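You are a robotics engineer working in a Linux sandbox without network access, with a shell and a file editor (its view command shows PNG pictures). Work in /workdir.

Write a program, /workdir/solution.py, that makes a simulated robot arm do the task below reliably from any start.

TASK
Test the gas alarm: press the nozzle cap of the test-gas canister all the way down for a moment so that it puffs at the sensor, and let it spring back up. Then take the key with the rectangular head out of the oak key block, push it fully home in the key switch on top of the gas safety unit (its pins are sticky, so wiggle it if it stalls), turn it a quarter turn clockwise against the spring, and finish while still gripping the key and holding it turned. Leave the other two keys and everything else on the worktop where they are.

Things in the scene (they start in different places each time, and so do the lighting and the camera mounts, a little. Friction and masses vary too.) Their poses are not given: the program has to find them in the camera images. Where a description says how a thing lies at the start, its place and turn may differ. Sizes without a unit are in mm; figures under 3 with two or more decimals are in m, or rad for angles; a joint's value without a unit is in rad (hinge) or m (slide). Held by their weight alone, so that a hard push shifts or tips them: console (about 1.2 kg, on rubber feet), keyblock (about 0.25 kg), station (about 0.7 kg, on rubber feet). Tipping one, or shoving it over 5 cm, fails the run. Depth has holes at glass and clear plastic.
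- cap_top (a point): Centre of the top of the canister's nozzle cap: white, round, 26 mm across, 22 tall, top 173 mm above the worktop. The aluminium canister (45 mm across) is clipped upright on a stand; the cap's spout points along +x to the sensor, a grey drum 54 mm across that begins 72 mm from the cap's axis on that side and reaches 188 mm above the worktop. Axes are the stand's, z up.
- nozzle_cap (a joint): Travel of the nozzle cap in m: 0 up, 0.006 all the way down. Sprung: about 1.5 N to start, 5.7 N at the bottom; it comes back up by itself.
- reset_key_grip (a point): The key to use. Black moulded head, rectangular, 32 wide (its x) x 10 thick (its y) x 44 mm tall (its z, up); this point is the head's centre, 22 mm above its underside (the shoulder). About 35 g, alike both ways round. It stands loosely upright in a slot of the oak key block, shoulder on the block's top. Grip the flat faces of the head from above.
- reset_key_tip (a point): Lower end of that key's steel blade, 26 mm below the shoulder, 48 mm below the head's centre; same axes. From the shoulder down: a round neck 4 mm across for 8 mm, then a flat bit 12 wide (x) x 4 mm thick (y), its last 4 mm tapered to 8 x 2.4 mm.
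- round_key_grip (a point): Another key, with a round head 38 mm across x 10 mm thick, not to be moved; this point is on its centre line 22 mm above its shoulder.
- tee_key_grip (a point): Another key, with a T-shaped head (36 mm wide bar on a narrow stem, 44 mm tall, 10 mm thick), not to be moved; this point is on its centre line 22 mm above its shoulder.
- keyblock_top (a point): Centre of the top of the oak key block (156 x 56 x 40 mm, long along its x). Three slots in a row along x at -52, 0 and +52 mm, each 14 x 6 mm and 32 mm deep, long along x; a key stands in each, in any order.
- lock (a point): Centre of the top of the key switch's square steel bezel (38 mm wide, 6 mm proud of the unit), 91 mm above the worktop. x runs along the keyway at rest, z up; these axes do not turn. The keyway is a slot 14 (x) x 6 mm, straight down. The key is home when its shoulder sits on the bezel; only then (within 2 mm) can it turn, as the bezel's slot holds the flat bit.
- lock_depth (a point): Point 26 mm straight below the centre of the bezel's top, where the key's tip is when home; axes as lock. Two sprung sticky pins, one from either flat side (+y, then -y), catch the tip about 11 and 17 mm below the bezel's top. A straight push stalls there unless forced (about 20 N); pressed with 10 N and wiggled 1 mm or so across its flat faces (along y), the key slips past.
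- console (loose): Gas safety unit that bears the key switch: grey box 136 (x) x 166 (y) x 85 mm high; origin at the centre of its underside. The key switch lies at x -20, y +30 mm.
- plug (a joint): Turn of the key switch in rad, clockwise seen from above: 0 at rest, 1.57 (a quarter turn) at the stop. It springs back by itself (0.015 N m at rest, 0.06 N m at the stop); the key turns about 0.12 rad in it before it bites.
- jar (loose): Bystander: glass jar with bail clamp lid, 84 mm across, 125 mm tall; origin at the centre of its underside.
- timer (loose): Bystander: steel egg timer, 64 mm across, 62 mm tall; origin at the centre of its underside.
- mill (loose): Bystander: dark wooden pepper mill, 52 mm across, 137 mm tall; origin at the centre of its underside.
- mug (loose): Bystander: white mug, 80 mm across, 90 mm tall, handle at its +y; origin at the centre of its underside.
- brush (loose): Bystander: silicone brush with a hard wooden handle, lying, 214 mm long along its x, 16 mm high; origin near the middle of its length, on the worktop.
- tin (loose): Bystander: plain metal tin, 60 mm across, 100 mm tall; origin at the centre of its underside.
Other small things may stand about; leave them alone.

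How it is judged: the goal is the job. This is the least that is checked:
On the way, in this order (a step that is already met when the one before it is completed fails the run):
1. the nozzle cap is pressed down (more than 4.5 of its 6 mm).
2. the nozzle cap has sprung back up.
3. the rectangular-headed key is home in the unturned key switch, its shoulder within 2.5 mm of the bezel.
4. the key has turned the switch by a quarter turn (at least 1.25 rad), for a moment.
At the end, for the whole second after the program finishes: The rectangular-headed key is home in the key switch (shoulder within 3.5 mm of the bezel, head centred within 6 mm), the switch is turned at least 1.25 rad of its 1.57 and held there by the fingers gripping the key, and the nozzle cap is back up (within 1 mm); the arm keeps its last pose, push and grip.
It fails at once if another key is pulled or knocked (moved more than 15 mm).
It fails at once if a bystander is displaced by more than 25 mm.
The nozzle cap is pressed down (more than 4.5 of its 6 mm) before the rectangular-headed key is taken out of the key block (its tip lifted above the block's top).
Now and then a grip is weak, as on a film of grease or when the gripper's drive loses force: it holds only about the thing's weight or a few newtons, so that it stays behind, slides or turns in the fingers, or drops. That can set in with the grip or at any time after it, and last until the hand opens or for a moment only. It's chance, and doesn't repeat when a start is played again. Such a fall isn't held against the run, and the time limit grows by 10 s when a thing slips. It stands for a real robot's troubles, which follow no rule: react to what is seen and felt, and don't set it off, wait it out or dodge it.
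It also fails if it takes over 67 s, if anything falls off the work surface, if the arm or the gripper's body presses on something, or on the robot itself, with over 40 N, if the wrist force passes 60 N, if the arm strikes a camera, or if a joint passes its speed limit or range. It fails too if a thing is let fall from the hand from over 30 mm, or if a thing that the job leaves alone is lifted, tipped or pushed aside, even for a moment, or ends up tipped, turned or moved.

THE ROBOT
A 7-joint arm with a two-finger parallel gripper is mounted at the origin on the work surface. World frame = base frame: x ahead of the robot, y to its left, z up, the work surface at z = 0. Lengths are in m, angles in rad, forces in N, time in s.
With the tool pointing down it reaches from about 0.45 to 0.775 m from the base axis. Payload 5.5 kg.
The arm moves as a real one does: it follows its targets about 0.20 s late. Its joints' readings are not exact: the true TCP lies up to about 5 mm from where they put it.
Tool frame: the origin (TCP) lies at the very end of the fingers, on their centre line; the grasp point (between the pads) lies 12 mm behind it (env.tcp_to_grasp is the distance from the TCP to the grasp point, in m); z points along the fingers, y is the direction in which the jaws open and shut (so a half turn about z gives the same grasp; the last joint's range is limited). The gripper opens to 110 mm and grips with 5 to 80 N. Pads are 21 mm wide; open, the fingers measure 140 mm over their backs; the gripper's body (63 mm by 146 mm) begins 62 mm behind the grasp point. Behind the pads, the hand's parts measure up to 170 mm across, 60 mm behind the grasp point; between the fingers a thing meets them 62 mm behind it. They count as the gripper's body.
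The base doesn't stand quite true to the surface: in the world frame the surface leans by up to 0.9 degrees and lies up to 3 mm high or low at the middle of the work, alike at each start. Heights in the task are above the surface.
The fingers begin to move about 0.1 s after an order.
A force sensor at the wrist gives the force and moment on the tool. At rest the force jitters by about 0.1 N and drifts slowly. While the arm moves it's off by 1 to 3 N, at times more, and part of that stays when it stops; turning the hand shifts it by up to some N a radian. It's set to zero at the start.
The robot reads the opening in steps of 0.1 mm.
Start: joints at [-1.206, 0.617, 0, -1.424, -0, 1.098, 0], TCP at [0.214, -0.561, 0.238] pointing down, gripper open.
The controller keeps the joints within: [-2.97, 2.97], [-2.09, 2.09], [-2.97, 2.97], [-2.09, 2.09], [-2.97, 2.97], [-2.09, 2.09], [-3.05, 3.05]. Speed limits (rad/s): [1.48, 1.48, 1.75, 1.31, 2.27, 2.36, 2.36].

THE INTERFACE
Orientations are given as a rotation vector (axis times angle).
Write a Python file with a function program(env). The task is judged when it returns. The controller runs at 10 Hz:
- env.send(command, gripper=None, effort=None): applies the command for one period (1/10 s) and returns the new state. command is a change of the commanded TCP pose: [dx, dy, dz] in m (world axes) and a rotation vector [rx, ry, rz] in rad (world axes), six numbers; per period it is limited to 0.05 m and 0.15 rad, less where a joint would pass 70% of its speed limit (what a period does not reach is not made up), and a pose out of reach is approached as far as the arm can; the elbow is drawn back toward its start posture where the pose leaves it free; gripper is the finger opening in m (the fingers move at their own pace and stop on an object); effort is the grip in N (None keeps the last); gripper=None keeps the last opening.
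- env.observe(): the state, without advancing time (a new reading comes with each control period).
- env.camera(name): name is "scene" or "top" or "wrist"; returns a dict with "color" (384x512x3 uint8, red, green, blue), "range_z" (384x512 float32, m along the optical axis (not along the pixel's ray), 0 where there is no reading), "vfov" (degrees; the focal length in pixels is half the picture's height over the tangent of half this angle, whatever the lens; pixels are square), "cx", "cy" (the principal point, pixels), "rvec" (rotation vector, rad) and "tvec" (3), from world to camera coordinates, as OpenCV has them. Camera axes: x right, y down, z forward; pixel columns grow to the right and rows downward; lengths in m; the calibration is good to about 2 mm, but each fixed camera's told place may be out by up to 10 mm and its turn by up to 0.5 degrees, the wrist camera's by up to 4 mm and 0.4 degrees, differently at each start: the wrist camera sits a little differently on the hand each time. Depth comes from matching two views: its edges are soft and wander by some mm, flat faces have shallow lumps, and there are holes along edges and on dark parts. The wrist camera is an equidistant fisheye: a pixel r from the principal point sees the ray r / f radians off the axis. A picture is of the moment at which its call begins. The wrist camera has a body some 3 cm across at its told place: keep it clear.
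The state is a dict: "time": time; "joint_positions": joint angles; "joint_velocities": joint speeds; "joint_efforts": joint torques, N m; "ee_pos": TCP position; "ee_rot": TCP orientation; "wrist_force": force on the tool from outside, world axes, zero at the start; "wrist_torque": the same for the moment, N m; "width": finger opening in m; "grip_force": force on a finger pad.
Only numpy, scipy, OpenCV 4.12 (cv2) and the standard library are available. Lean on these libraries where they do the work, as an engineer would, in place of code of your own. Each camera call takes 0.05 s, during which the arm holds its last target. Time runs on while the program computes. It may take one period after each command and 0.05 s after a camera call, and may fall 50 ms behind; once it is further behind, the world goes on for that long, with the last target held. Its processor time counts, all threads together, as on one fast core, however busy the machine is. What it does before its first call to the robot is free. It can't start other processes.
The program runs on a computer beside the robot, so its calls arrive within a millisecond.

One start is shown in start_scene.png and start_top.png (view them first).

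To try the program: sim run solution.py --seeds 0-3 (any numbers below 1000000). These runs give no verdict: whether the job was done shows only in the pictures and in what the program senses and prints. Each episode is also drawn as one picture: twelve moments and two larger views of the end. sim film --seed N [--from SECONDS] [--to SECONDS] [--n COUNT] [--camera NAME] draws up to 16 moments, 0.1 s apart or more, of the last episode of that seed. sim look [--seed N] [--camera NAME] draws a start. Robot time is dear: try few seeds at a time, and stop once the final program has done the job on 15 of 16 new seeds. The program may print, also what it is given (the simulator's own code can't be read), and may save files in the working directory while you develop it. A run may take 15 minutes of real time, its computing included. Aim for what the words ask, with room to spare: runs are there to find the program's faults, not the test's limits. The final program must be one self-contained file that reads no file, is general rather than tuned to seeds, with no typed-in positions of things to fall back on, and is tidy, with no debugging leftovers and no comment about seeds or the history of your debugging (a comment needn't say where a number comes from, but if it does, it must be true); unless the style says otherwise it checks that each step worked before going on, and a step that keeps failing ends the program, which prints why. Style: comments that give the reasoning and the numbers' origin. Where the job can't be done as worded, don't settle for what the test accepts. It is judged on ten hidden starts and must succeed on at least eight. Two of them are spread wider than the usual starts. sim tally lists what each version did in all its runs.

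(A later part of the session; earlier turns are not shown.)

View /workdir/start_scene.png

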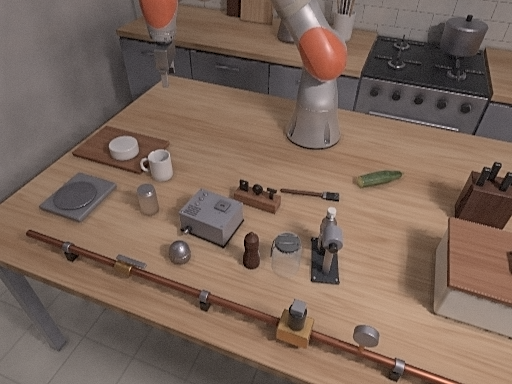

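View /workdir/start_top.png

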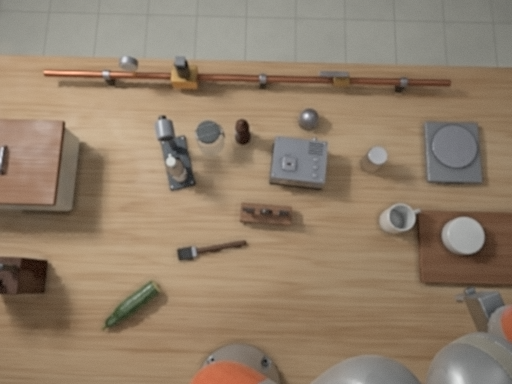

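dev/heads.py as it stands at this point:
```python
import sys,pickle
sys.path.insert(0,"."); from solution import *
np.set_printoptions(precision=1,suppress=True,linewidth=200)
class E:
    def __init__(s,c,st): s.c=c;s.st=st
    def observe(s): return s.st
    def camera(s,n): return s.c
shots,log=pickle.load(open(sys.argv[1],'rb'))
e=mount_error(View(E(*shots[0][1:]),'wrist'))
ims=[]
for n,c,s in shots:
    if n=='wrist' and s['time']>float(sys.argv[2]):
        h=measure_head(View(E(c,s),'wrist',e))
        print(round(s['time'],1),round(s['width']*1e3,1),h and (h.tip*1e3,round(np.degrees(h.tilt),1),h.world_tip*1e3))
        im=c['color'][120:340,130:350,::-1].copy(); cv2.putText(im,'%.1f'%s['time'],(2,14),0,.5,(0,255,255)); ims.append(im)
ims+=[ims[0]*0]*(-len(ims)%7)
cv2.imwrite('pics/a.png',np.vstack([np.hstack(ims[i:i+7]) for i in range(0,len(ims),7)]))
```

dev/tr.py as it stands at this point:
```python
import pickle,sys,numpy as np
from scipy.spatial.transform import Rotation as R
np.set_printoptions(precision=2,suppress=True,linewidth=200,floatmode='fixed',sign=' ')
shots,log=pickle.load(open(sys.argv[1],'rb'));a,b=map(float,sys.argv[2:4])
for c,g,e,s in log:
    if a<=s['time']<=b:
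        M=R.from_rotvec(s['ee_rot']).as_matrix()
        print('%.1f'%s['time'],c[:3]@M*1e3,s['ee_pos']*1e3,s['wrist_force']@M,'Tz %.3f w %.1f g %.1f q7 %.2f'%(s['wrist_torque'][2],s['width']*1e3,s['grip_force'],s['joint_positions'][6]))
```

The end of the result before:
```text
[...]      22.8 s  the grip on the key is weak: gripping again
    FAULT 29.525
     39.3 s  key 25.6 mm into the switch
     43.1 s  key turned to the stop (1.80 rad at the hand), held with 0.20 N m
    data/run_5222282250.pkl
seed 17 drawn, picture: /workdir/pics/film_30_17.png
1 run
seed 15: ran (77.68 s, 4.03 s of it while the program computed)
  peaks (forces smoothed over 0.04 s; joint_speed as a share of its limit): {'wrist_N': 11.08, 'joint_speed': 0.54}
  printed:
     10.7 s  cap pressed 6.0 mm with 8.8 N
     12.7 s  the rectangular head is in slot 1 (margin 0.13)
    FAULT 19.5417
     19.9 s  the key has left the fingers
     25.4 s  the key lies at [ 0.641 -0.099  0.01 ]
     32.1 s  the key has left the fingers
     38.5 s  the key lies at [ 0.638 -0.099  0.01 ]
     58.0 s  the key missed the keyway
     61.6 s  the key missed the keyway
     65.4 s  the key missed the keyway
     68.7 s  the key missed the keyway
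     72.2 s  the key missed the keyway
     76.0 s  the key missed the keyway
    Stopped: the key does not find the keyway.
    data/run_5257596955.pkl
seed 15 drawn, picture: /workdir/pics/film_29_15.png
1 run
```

```bash
cd /workdir; python3 dev/heads.py data/run_5222282250.pkl 15; python3 dev/tr.py data/run_5222282250.pkl 16 23.5 | cut -c1-130| awk 'NR%2'; cp pics/a.png pics/b.png; python3 dev/heads.py data/run_5209939676.pkl 20; python3 dev/heads.py data/run_5257596955.pkl 29;  python3 dev/tr.py data/run_5257596955.pkl 30.5 32.3; python3 dev/tr.py data/run_5257596955.pkl 49.5 52;python3 dev/tr.py data/run_5257596955.pkl 56 58
```

View /workdir/pics/a.png

```text
15.4 30.0 None
17.1 9.7 (array([-0.5,  0. , 42.8]), np.float64(-0.5), array([581.9, 110.2,  15.6]))
17.9 10.0 (array([-0.4,  0. , 52.5]), np.float64(-0.5), array([581.8, 110. ,  15.6]))
19.6 30.0 None
21.2 9.7 (array([-0.7,  0. , 42.8]), np.float64(-0.5), array([581.9, 110.1,  15.7]))
22.1 10.0 (array([-0.4,  0. , 42.8]), np.float64(-0.2), array([582. , 109.9,  25.4]))
24.0 30.0 None
25.7 9.7 (array([-1. ,  0. , 42.9]), np.float64(-0.7), array([582.3, 110.3,  15.7]))
26.5 9.7 (array([-0.3,  0. , 42.9]), np.float64(-0.1), array([582.1, 109.7,  25.5]))
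29.2 9.7 (array([-0.3,  0. , 42.9]), np.float64(-0.1), array([ 508.2, -246.1,  157.1]))
30.1 9.4 (array([-0.6,  0. , 62.8]), np.float64(-0.3), array([ 491.4, -273.7,   86. ]))
30.3 9.4 (array([-0.8,  0. , 62.8]), np.float64(-0.3), array([ 491.6, -273.6,   85.8]))
34.4 9.4 (array([-0.8,  0. , 62.8]), np.float64(-0.4), array([ 501. , -244.2,   83.7]))
34.5 9.4 (array([-0.4,  0. , 62.8]), np.float64(-0.0), array([ 500.9, -244.6,   83.6]))
39.3 9.4 (array([-0.8,  0. , 62.8]), np.float64(-0.3), array([ 501.1, -244.5,   66.3]))
43.0 9.4 (array([-1.1,  0. , 62.7]), np.float64(-0.6), array([ 501.8, -244.9,   66.7]))
16.1 [-0.06 -0.08  6.97] [ 582.31  109.82   86.41] [-0.11 -0.17 -0.22] Tz -0.011 w 30.0 g 0.0 q7 -0.84
16.3 [-0.04 -0.06  5.23] [ 582.33  109.84   74.77] [ 0.56  0.22  0.17] Tz 0.003 w 30.0 g 0.0 q7 -0.84
16.5 [-0.01 -0.02  1.74] [ 582.27  109.84   64.09] [-0.01 -0.64  0.34] Tz -0.001 w 30.0 g 0.0 q7 -0.85
16.7 [ 0.00  0.00  0.00] [ 582.24  109.83   59.29] [-0.01 -0.26 -0.27] Tz -0.007 w 30.0 g 0.0 q7 -0.86
16.9 [ 0.00  0.00  0.00] [ 582.26  109.83   58.44] [ 0.09 -0.07 -0.30] Tz 0.009 w 30.0 g 0.0 q7 -0.86
17.1 [ 0.00  0.00  0.00] [ 582.28  109.83   58.36] [ 0.28  0.18 -1.59] Tz -0.002 w 9.7 g 60.0 q7 -0.87
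17.3 [ 0.00  0.00 -2.22] [ 582.25  109.81   58.86] [ 0.10 -0.08  0.52] Tz -0.006 w 10.0 g 3.1 q7 -0.87
17.5 [ 0.00  0.00 -2.22] [ 582.31  109.83   62.53] [-0.22 -0.14  0.11] Tz -0.005 w 10.0 g 3.1 q7 -0.88
17.7 [ 0.00  0.00  0.00] [ 582.41  109.84   66.79] [-0.00  0.14  0.15] Tz 0.002 w 10.0 g 3.1 q7 -0.88
17.9 [ 0.00  0.00  0.00] [ 582.42  109.85   68.10] [ 0.12  0.16  0.15] Tz 0.010 w 10.0 g 3.1 q7 -0.89
18.2 [ 0.00  0.00  0.00] [ 582.42  109.85   68.29] [ 0.12  0.02  0.16] Tz -0.000 w 10.0 g 3.1 q7 -0.89
18.4 [ 0.00  0.00  0.00] [ 582.41  109.85   68.30] [ 0.00  0.01  0.17] Tz -0.001 w 10.0 g 3.1 q7 -0.90
18.6 [ 0.00  0.00  0.00] [ 582.42  109.85   68.31] [ 0.05  0.08 -0.23] Tz 0.000 w 26.2 g 0.0 q7 -0.90
18.8 [ 0.00  0.00  0.00] [ 582.42  109.85   68.31] [ 0.07  0.14 -0.15] Tz -0.007 w 30.0 g 0.0 q7 -0.90
19.0 [ 0.55  0.15 -6.21] [ 582.35  109.82   68.54] [-0.02 -0.03  0.66] Tz -0.005 w 30.0 g 0.0 q7 -0.91
19.2 [ 0.55  0.16 -6.21] [ 581.91  109.15   78.62] [ 0.28 -0.38 -0.20] Tz 0.017 w 30.0 g 0.0 q7 -0.91
19.4 [ 0.00  0.00  0.00] [ 581.53  108.37   90.50] [ 0.18 -0.11 -0.73] Tz -0.005 w 30.0 g 0.0 q7 -0.92
19.6 [ 0.00  0.00  0.00] [ 581.32  108.21   92.82] [ 0.32 -0.18 -0.13] Tz 0.014 w 30.0 g 0.0 q7 -0.92
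19.8 [-0.85 -0.15 -0.01] [ 581.51  108.51   93.15] [ 0.27  0.11  0.22] Tz 0.011 w 30.0 g 0.0 q7 -0.92
20.0 [-0.03 -0.04  3.47] [ 582.13  109.39   92.30] [ 0.35  0.22 -0.10] Tz 0.016 w 30.0 g 0.0 q7 -0.92
20.2 [-0.06 -0.08  6.94] [ 582.30  109.59   86.45] [-0.00 -0.30 -0.65] Tz 0.005 w 30.0 g 0.0 q7 -0.92
20.4 [-0.04 -0.06  5.20] [ 582.31  109.62   74.86] [ 0.38 -0.33 -0.32] Tz 0.016 w 30.0 g 0.0 q7 -0.92
20.6 [-0.01 -0.02  1.73] [ 582.23  109.60   64.22] [-0.08 -0.08 -0.06] Tz 0.005 w 30.0 g 0.0 q7 -0.93
20.8 [ 0.00  0.00  0.00] [ 582.22  109.60   59.45] [-0.01  0.11 -0.32] Tz -0.005 w 30.0 g 0.0 q7 -0.93
21.0 [ 0.00  0.00  0.00] [ 582.24  109.60   58.61] [-0.09  0.12 -0.34] Tz 0.002 w 30.0 g 0.0 q7 -0.93
21.2 [ 0.00  0.00  0.00] [ 582.25  109.60   58.52] [ 0.28  0.33 -1.67] Tz -0.001 w 9.7 g 60.0 q7 -0.93
21.5 [ 0.00  0.00 -2.22] [ 582.24  109.60   59.04] [ 0.06 -0.17  0.45] Tz -0.004 w 9.7 g 60.0 q7 -0.93
21.7 [ 0.00  0.00 -2.22] [ 582.29  109.61   62.70] [ 0.03 -0.10  0.38] Tz 0.006 w 9.7 g 60.0 q7 -0.93
21.9 [ 0.00  0.00  0.00] [ 582.39  109.63   66.95] [ 0.19  0.19  0.16] Tz 0.019 w 9.8 g 33.7 q7 -0.93
22.1 [ 0.00  0.00  0.00] [ 582.40  109.64   68.25] [ 0.24 -0.08  0.29] Tz 0.007 w 10.0 g 6.7 q7 -0.93
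22.3 [ 0.00  0.00  1.94] [ 582.41  109.63   67.97] [ 0.30  0.07  0.02] Tz 0.010 w 10.0 g 6.7 q7 -0.94
22.5 [ 0.00  0.00  1.94] [ 582.35  109.62   64.77] [ 0.32 -0.15 -0.27] Tz -0.002 w 10.0 g 6.7 q7 -0.94
22.7 [ 0.00  0.00  0.00] [ 582.26  109.60   61.06] [ 0.00 -0.03  0.33] Tz 0.009 w 10.0 g 6.7 q7 -0.94
22.9 [ 0.00  0.00  0.00] [ 582.26  109.60   59.90] [ 0.26  0.07  0.07] Tz 0.012 w 10.0 g 6.7 q7 -0.94
23.1 [ 0.00  0.00  0.00] [ 582.28  109.60   59.77] [ 0.25 -0.01 -0.39] Tz 0.009 w 29.5 g 0.0 q7 -0.94
23.3 [ 0.00  0.00  0.00] [ 582.28  109.60   59.75] [ 0.29 -0.03 -0.32] Tz 0.008 w 30.0 g 0.0 q7 -0.94
21.4 9.7 (array([ 0.5,  0. , 42.8]), np.float64(0.7), array([ 481.9, -333. ,  157.2]))
22.4 9.7 (array([ 0.3,  0. , 42.8]), np.float64(0.5), array([ 462. , -356.4,  105.6]))
22.6 9.7 (array([ 0.4,  0. , 42.8]), np.float64(0.6), array([ 462. , -356.5,  105.3]))
26.0 9.7 (array([ 0.5,  0. , 56.3]), np.float64(0.5), array([ 467.8, -327.2,   75.4]))
26.1 9.7 (array([ 0.6,  0. , 56.3]), np.float64(0.7), array([ 467.8, -327.3,   75.5]))
29.0 9.7 (array([ 0.7,  0. , 56.3]), np.float64(0.8), array([ 467.4, -327.3,   66.1]))
32.6 9.7 (array([ 0.7,  0. , 56.3]), np.float64(0.6), array([ 467.6, -326.6,   66.4]))
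29.4 45.0 None
38.5 45.0 None
39.1 45.0 None
42.5 45.0 None
54.4 31.5 (array([-8.1,  0. , 42.7]), np.float64(-6.2), array([ 636.2, -201.6,  157.1]))
55.4 31.5 (array([-8.1,  0. , 42.8]), np.float64(-6.3), array([ 624.4, -203.4,  105.4]))
55.5 31.5 (array([-8. ,  0. , 42.6]), np.float64(-6.2), array([ 624.3, -203.4,  105.3]))
58.0 31.5 (array([-8. ,  0. , 42.8]), np.float64(-6.2), array([ 653.1, -214.2,   92.1]))
58.3 31.5 (array([-8.1,  0. , 42.9]), np.float64(-6.2), array([ 653.2, -214.2,   97.8]))
59.1 31.5 (array([-8.4,  0. , 42.6]), np.float64(-6.6), array([ 625.5, -205.2,  105.7]))
59.2 31.5 (array([-8.2,  0. , 42.4]), np.float64(-6.5), array([ 625. , -205. ,  105.9]))
61.6 31.5 (array([-8.1,  0. , 42.4]), np.float64(-6.3), array([ 653.9, -214.8,   92.4]))
61.9 31.5 (array([-8.3,  0. , 42.6]), np.float64(-6.5), array([ 654.1, -214.8,   97.9]))
62.7 31.5 (array([-8.2,  0. , 42.6]), np.float64(-6.4), array([ 626. , -205.7,  105.3]))
62.8 31.5 (array([-8.1,  0. , 42.8]), np.float64(-6.3), array([ 625.5, -205.6,  105.1]))
65.4 31.5 (array([-7.9,  0. , 42.7]), np.float64(-6.0), array([ 655.8, -215.2,   92.1]))
65.7 31.5 (array([-8.2,  0. , 42.7]), np.float64(-6.4), array([ 656.2, -215.3,   97.8]))
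66.5 31.5 (array([-8.4,  0. , 42.8]), np.float64(-6.5), array([ 626.4, -205.6,  105.2]))
66.6 31.5 (array([-7.9,  0. , 42.5]), np.float64(-6.1), array([ 625.7, -205.3,  105.5]))
68.7 31.5 (array([-7.9,  0. , 42.9]), np.float64(-6.0), array([ 652. , -214.2,   91.8]))
69.0 31.5 (array([-8. ,  0. , 42.8]), np.float64(-6.1), array([ 652.1, -214.2,   97.7]))
69.8 31.5 (array([-8.5,  0. , 42.7]), np.float64(-6.6), array([ 626.5, -205.9,  105.4]))
70.0 31.5 (array([-8.1,  0. , 42.7]), np.float64(-6.3), array([ 625.8, -205.6,  105.5]))
72.2 31.5 (array([-8. ,  0. , 42.8]), np.float64(-6.1), array([ 651.7, -217.2,   92. ]))
72.6 31.5 (array([-8.2,  0. , 42.6]), np.float64(-6.4), array([ 652. , -217.3,   98. ]))
73.3 31.5 (array([-8.1,  0. , 43. ]), np.float64(-6.2), array([ 624.7, -205.3,  104.9]))
73.5 31.5 (array([-8.2,  0. , 42.8]), np.float64(-6.4), array([ 624.4, -205.2,  105.1]))
76.0 31.5 (array([-8. ,  0. , 42.6]), np.float64(-6.1), array([ 655.1, -211.7,   92.1]))
30.6 [ 0.01 -0.03  1.50] [642.18 -92.94  15.19] [ 0.41  0.29 -0.22] Tz -0.004 w 45.0 g 0.0 q7 -1.81
30.7 [ 0.01 -0.04  2.00] [642.19 -92.56  13.42] [ 0.46  0.51 -0.44] Tz -0.013 w 45.0 g 0.0 q7 -1.81
30.8 [ 0.01 -0.04  2.00] [642.19 -92.43  11.63] [ 0.26  0.36 -0.39] Tz -0.011 w 45.0 g 0.0 q7 -1.81
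30.9 [ 0.01 -0.04  2.00] [642.20 -92.37   9.72] [ 0.57  0.42 -0.42] Tz -0.018 w 45.0 g 0.0 q7 -1.81
31.0 [ 0.01 -0.03  1.50] [642.18 -92.36   7.77] [ 0.31  0.62 -0.51] Tz -0.008 w 45.0 g 0.0 q7 -1.82
31.1 [ 0.00 -0.02  1.00] [642.18 -92.37   6.02] [ 0.03  0.13 -0.21] Tz -0.016 w 45.0 g 0.0 q7 -1.82
31.2 [ 0.00 -0.01  0.50] [642.19 -92.36   4.64] [-0.08  0.31 -0.40] Tz -0.005 w 45.0 g 0.0 q7 -1.82
31.3 [ 0.00  0.00  0.00] [642.16 -92.36   3.71] [ 0.01  0.26 -0.17] Tz -0.005 w 45.0 g 0.0 q7 -1.82
31.4 [ 0.00  0.00  0.00] [642.18 -92.35   3.26] [ 0.14  0.14 -0.42] Tz 0.005 w 45.0 g 0.0 q7 -1.83
31.5 [ 0.00  0.00  0.00] [642.19 -92.36   3.07] [ 0.13  0.38 -0.50] Tz -0.010 w 45.0 g 0.0 q7 -1.83
31.6 [ 0.00  0.00  0.00] [642.18 -92.36   3.01] [ 0.13  0.66 -1.56] Tz -0.016 w 31.5 g 60.0 q7 -1.83
31.7 [ 0.00  0.00  0.00] [642.19 -92.37   3.01] [ 0.08  0.79 -2.02] Tz -0.013 w 31.5 g 60.0 q7 -1.83
31.8 [-0.03  0.10 -5.47] [642.13 -92.35   3.18] [ 0.01  0.24  0.56] Tz -0.004 w 31.9 g 14.2 q7 -1.84
31.9 [ -0.05   0.20 -10.94] [642.06 -92.35   5.68] [ 0.18  0.31  1.05] Tz -0.011 w 31.9 g 3.3 q7 -1.84
32.0 [ -0.08   0.30 -16.42] [642.07 -92.35  12.41] [-0.01  0.41  0.89] Tz -0.010 w 20.6 g 0.0 q7 -1.84
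32.1 [ -0.10   0.40 -21.89] [642.14 -92.38  24.17] [ 0.20 -0.29  1.11] Tz -0.018 w 2.5 g 0.0 q7 -1.84
32.2 [-0.04  0.13 -7.50] [642.37 -92.42  40.51] [ 0.88  0.39 -1.47] Tz -0.030 w 0.4 g 0.0 q7 -1.84
32.3 [ -0.07   0.26 -15.00] [642.48 -92.43  54.63] [ 0.55  0.21 -0.48] Tz -0.028 w 26.5 g 0.0 q7 -1.85
49.5 [ 0.75 -0.03  1.42] [ 694.75 -147.71   72.09] [-0.42  0.44 -1.69] Tz -0.016 w 31.9 g 5.0 q7 -1.47
49.6 [ 0.85 -0.02  1.37] [ 694.55 -148.34   70.63] [-0.56  0.55 -1.59] Tz -0.011 w 31.9 g 5.0 q7 -1.47
49.7 [ 0.94 -0.02  1.31] [ 694.31 -149.06   69.23] [-0.56  0.58 -1.35] Tz -0.014 w 31.9 g 5.0 q7 -1.47
49.8 [ 1.03 -0.02  1.24] [ 694.04 -149.86   67.87] [-0.96  0.33 -1.15] Tz -0.021 w 31.9 g 5.0 q7 -1.48
49.9 [ 1.11 -0.02  1.17] [ 693.76 -150.74   66.58] [-1.17  0.54 -1.57] Tz -0.026 w 31.9 g 5.0 q7 -1.48
50.0 [ 1.19 -0.02  1.09] [ 693.45 -151.71   65.36] [-1.85  0.44 -1.63] Tz -0.016 w 31.9 g 5.0 q7 -1.48
50.1 [ 1.26 -0.02  1.00] [ 693.11 -152.73   64.21] [-1.92  0.49 -1.80] Tz -0.016 w 31.9 g 5.0 q7 -1.48
50.2 [ 0.40  0.00  0.00] [ 692.77 -153.80   63.18] [-2.39  0.63 -1.69] Tz -0.005 w 31.9 g 5.0 q7 -1.48
50.3 [ 0.40  0.00  0.00] [ 692.51 -154.60   62.58] [-2.74  0.46 -1.47] Tz -0.015 w 31.9 g 5.0 q7 -1.48
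50.4 [ 0.40  0.00  0.00] [ 692.33 -155.09   62.31] [-3.23  0.36 -0.98] Tz -0.025 w 31.9 g 5.0 q7 -1.48
50.5 [ 0.40  0.00  0.00] [ 692.18 -155.47   62.19] [-4.25 -0.01  0.12] Tz -0.006 w 31.9 g 5.0 q7 -1.48
50.6 [ 0.40  0.00  0.00] [ 692.06 -155.83   62.13] [-4.77 -0.02  0.53] Tz -0.023 w 31.9 g 5.0 q7 -1.48
50.7 [ 0.40  0.00  0.00] [ 691.92 -156.20   62.10] [-4.72  0.32  0.77] Tz -0.002 w 31.9 g 5.0 q7 -1.48
50.8 [ 0.40  0.00  0.00] [ 691.79 -156.57   62.09] [-4.90  0.21  0.98] Tz -0.010 w 31.9 g 5.0 q7 -1.48
50.9 [ 0.40  0.00  0.00] [ 691.66 -156.95   62.08] [-4.91  0.22  1.03] Tz -0.008 w 31.9 g 5.0 q7 -1.48
51.0 [ 0.40  0.00  0.00] [ 691.54 -157.30   62.08] [-5.07  0.23  1.15] Tz -0.009 w 31.9 g 5.0 q7 -1.48
51.1 [ 0.40  0.00  0.00] [ 691.42 -157.67   62.07] [-4.80  0.36  1.26] Tz -0.022 w 31.9 g 5.0 q7 -1.48
51.2 [ 0.40  0.00  0.00] [ 691.29 -158.06   62.07] [-4.57  0.13  1.03] Tz -0.009 w 31.9 g 5.0 q7 -1.48
51.3 [ 0.40  0.00  0.00] [ 691.16 -158.47   62.07] [-4.70  0.14  1.16] Tz -0.009 w 31.9 g 5.0 q7 -1.48
51.4 [ 0.40  0.00  0.00] [ 691.04 -158.86   62.07] [-4.78  0.16  1.06] Tz -0.011 w 31.9 g 5.0 q7 -1.49
51.5 [ 0.40  0.00  0.00] [ 690.91 -159.23   62.06] [-4.79  0.19  1.23] Tz -0.014 w 31.9 g 5.0 q7 -1.49
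51.6 [ 0.40  0.00  0.00] [ 690.79 -159.61   62.07] [-4.91  0.35  1.28] Tz -0.005 w 31.9 g 5.0 q7 -1.49
51.7 [-1.24  0.05  0.05] [ 690.71 -159.94   62.09] [-4.66  0.23  0.76] Tz -0.015 w 31.5 g 60.0 q7 -1.49
51.8 [-5.00 -0.02 -0.02] [ 690.78 -159.63   62.07] [ 0.03  0.35  0.32] Tz -0.008 w 31.5 g 60.0 q7 -1.49
51.9 [-5.00  0.02 -0.02] [ 691.44 -157.67   62.06] [ 0.81  0.22  0.32] Tz -0.008 w 31.5 g 60.0 q7 -1.48
56.1 [-5.86 -0.27  0.34] [ 634.51 -207.05  146.07] [ 0.59 -0.22  0.34] Tz -0.008 w 31.5 g 60.0 q7 -0.06
56.2 [-3.91 -0.18  0.23] [ 640.20 -209.20  144.90] [-0.29 -0.09  0.38] Tz -0.005 w 31.5 g 60.0 q7 -0.06
56.3 [-1.95 -0.09  0.12] [ 644.92 -210.99  143.92] [-0.47  0.47  0.69] Tz -0.008 w 31.5 g 60.0 q7 -0.06
56.4 [-0.16  0.00  1.49] [ 648.13 -212.22  143.20] [-0.18 -0.00 -0.14] Tz -0.006 w 31.5 g 60.0 q7 -0.05
56.5 [-0.32  0.00  2.98] [ 649.73 -212.84  142.18] [-0.10  0.09 -0.03] Tz 0.003 w 31.5 g 60.0 q7 -0.05
56.6 [-0.16  0.00  1.49] [ 650.34 -213.10  140.34] [ 0.17 -0.13  0.23] Tz -0.008 w 31.5 g 60.0 q7 -0.05
56.7 [ 0.00  0.00  0.00] [ 650.52 -213.16  138.46] [ 0.36 -0.02  0.35] Tz -0.007 w 31.5 g 60.0 q7 -0.05
56.8 [ 0.00  0.00  0.00] [ 650.57 -213.22  137.40] [ 0.37  0.10 -0.11] Tz -0.000 w 31.5 g 60.0 q7 -0.05
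56.9 [ 0.00  0.00  0.00] [ 650.60 -213.21  136.99] [ 0.33 -0.11  0.03] Tz -0.002 w 31.5 g 60.0 q7 -0.04
57.0 [ 0.00  0.00  0.00] [ 650.63 -213.23  136.86] [ 0.21 -0.19  0.17] Tz -0.003 w 31.5 g 60.0 q7 -0.04
57.1 [-0.03 -0.00  0.30] [ 650.64 -213.22  136.78] [ 0.23 -0.08  0.09] Tz -0.007 w 31.5 g 60.0 q7 -0.04
57.2 [-0.03 -0.00  0.30] [ 650.64 -213.24  136.65] [ 0.31 -0.07  0.11] Tz -0.004 w 31.5 g 60.0 q7 -0.04
57.3 [-0.03 -0.00  0.30] [ 650.63 -213.22  136.39] [ 0.35  0.05  0.05] Tz -0.005 w 31.5 g 60.0 q7 -0.04
57.4 [-0.03 -0.00  0.30] [ 650.62 -213.23  136.12] [ 0.24  0.18 -0.08] Tz -0.014 w 31.5 g 60.0 q7 -0.04
57.5 [-0.03 -0.00  0.30] [ 650.62 -213.23  135.83] [ 0.36  0.39  0.11] Tz -0.013 w 31.5 g 60.0 q7 -0.03
57.6 [-0.03 -0.00  0.30] [ 650.63 -213.22  135.57] [ 0.49  0.08 -2.12] Tz 0.000 w 31.5 g 60.0 q7 -0.03
57.7 [-0.03 -0.00  0.30] [ 650.66 -213.24  135.41] [ 1.27  0.05 -5.32] Tz -0.006 w 31.5 g 60.0 q7 -0.03
57.8 [ 0.05  0.01 -0.92] [ 650.71 -213.25  135.29] [ 1.84  0.09 -7.53] Tz -0.007 w 31.5 g 60.0 q7 -0.03
57.9 [ 0.00  0.00  0.00] [ 650.69 -213.25  135.43] [ 1.49 -0.17 -4.40] Tz -0.008 w 31.5 g 60.0 q7 -0.03
58.0 [ 0.00  0.00  0.00] [ 650.67 -213.24  135.55] [ 0.89 -0.09 -2.20] Tz 0.003 w 31.5 g 60.0 q7 -0.03
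```

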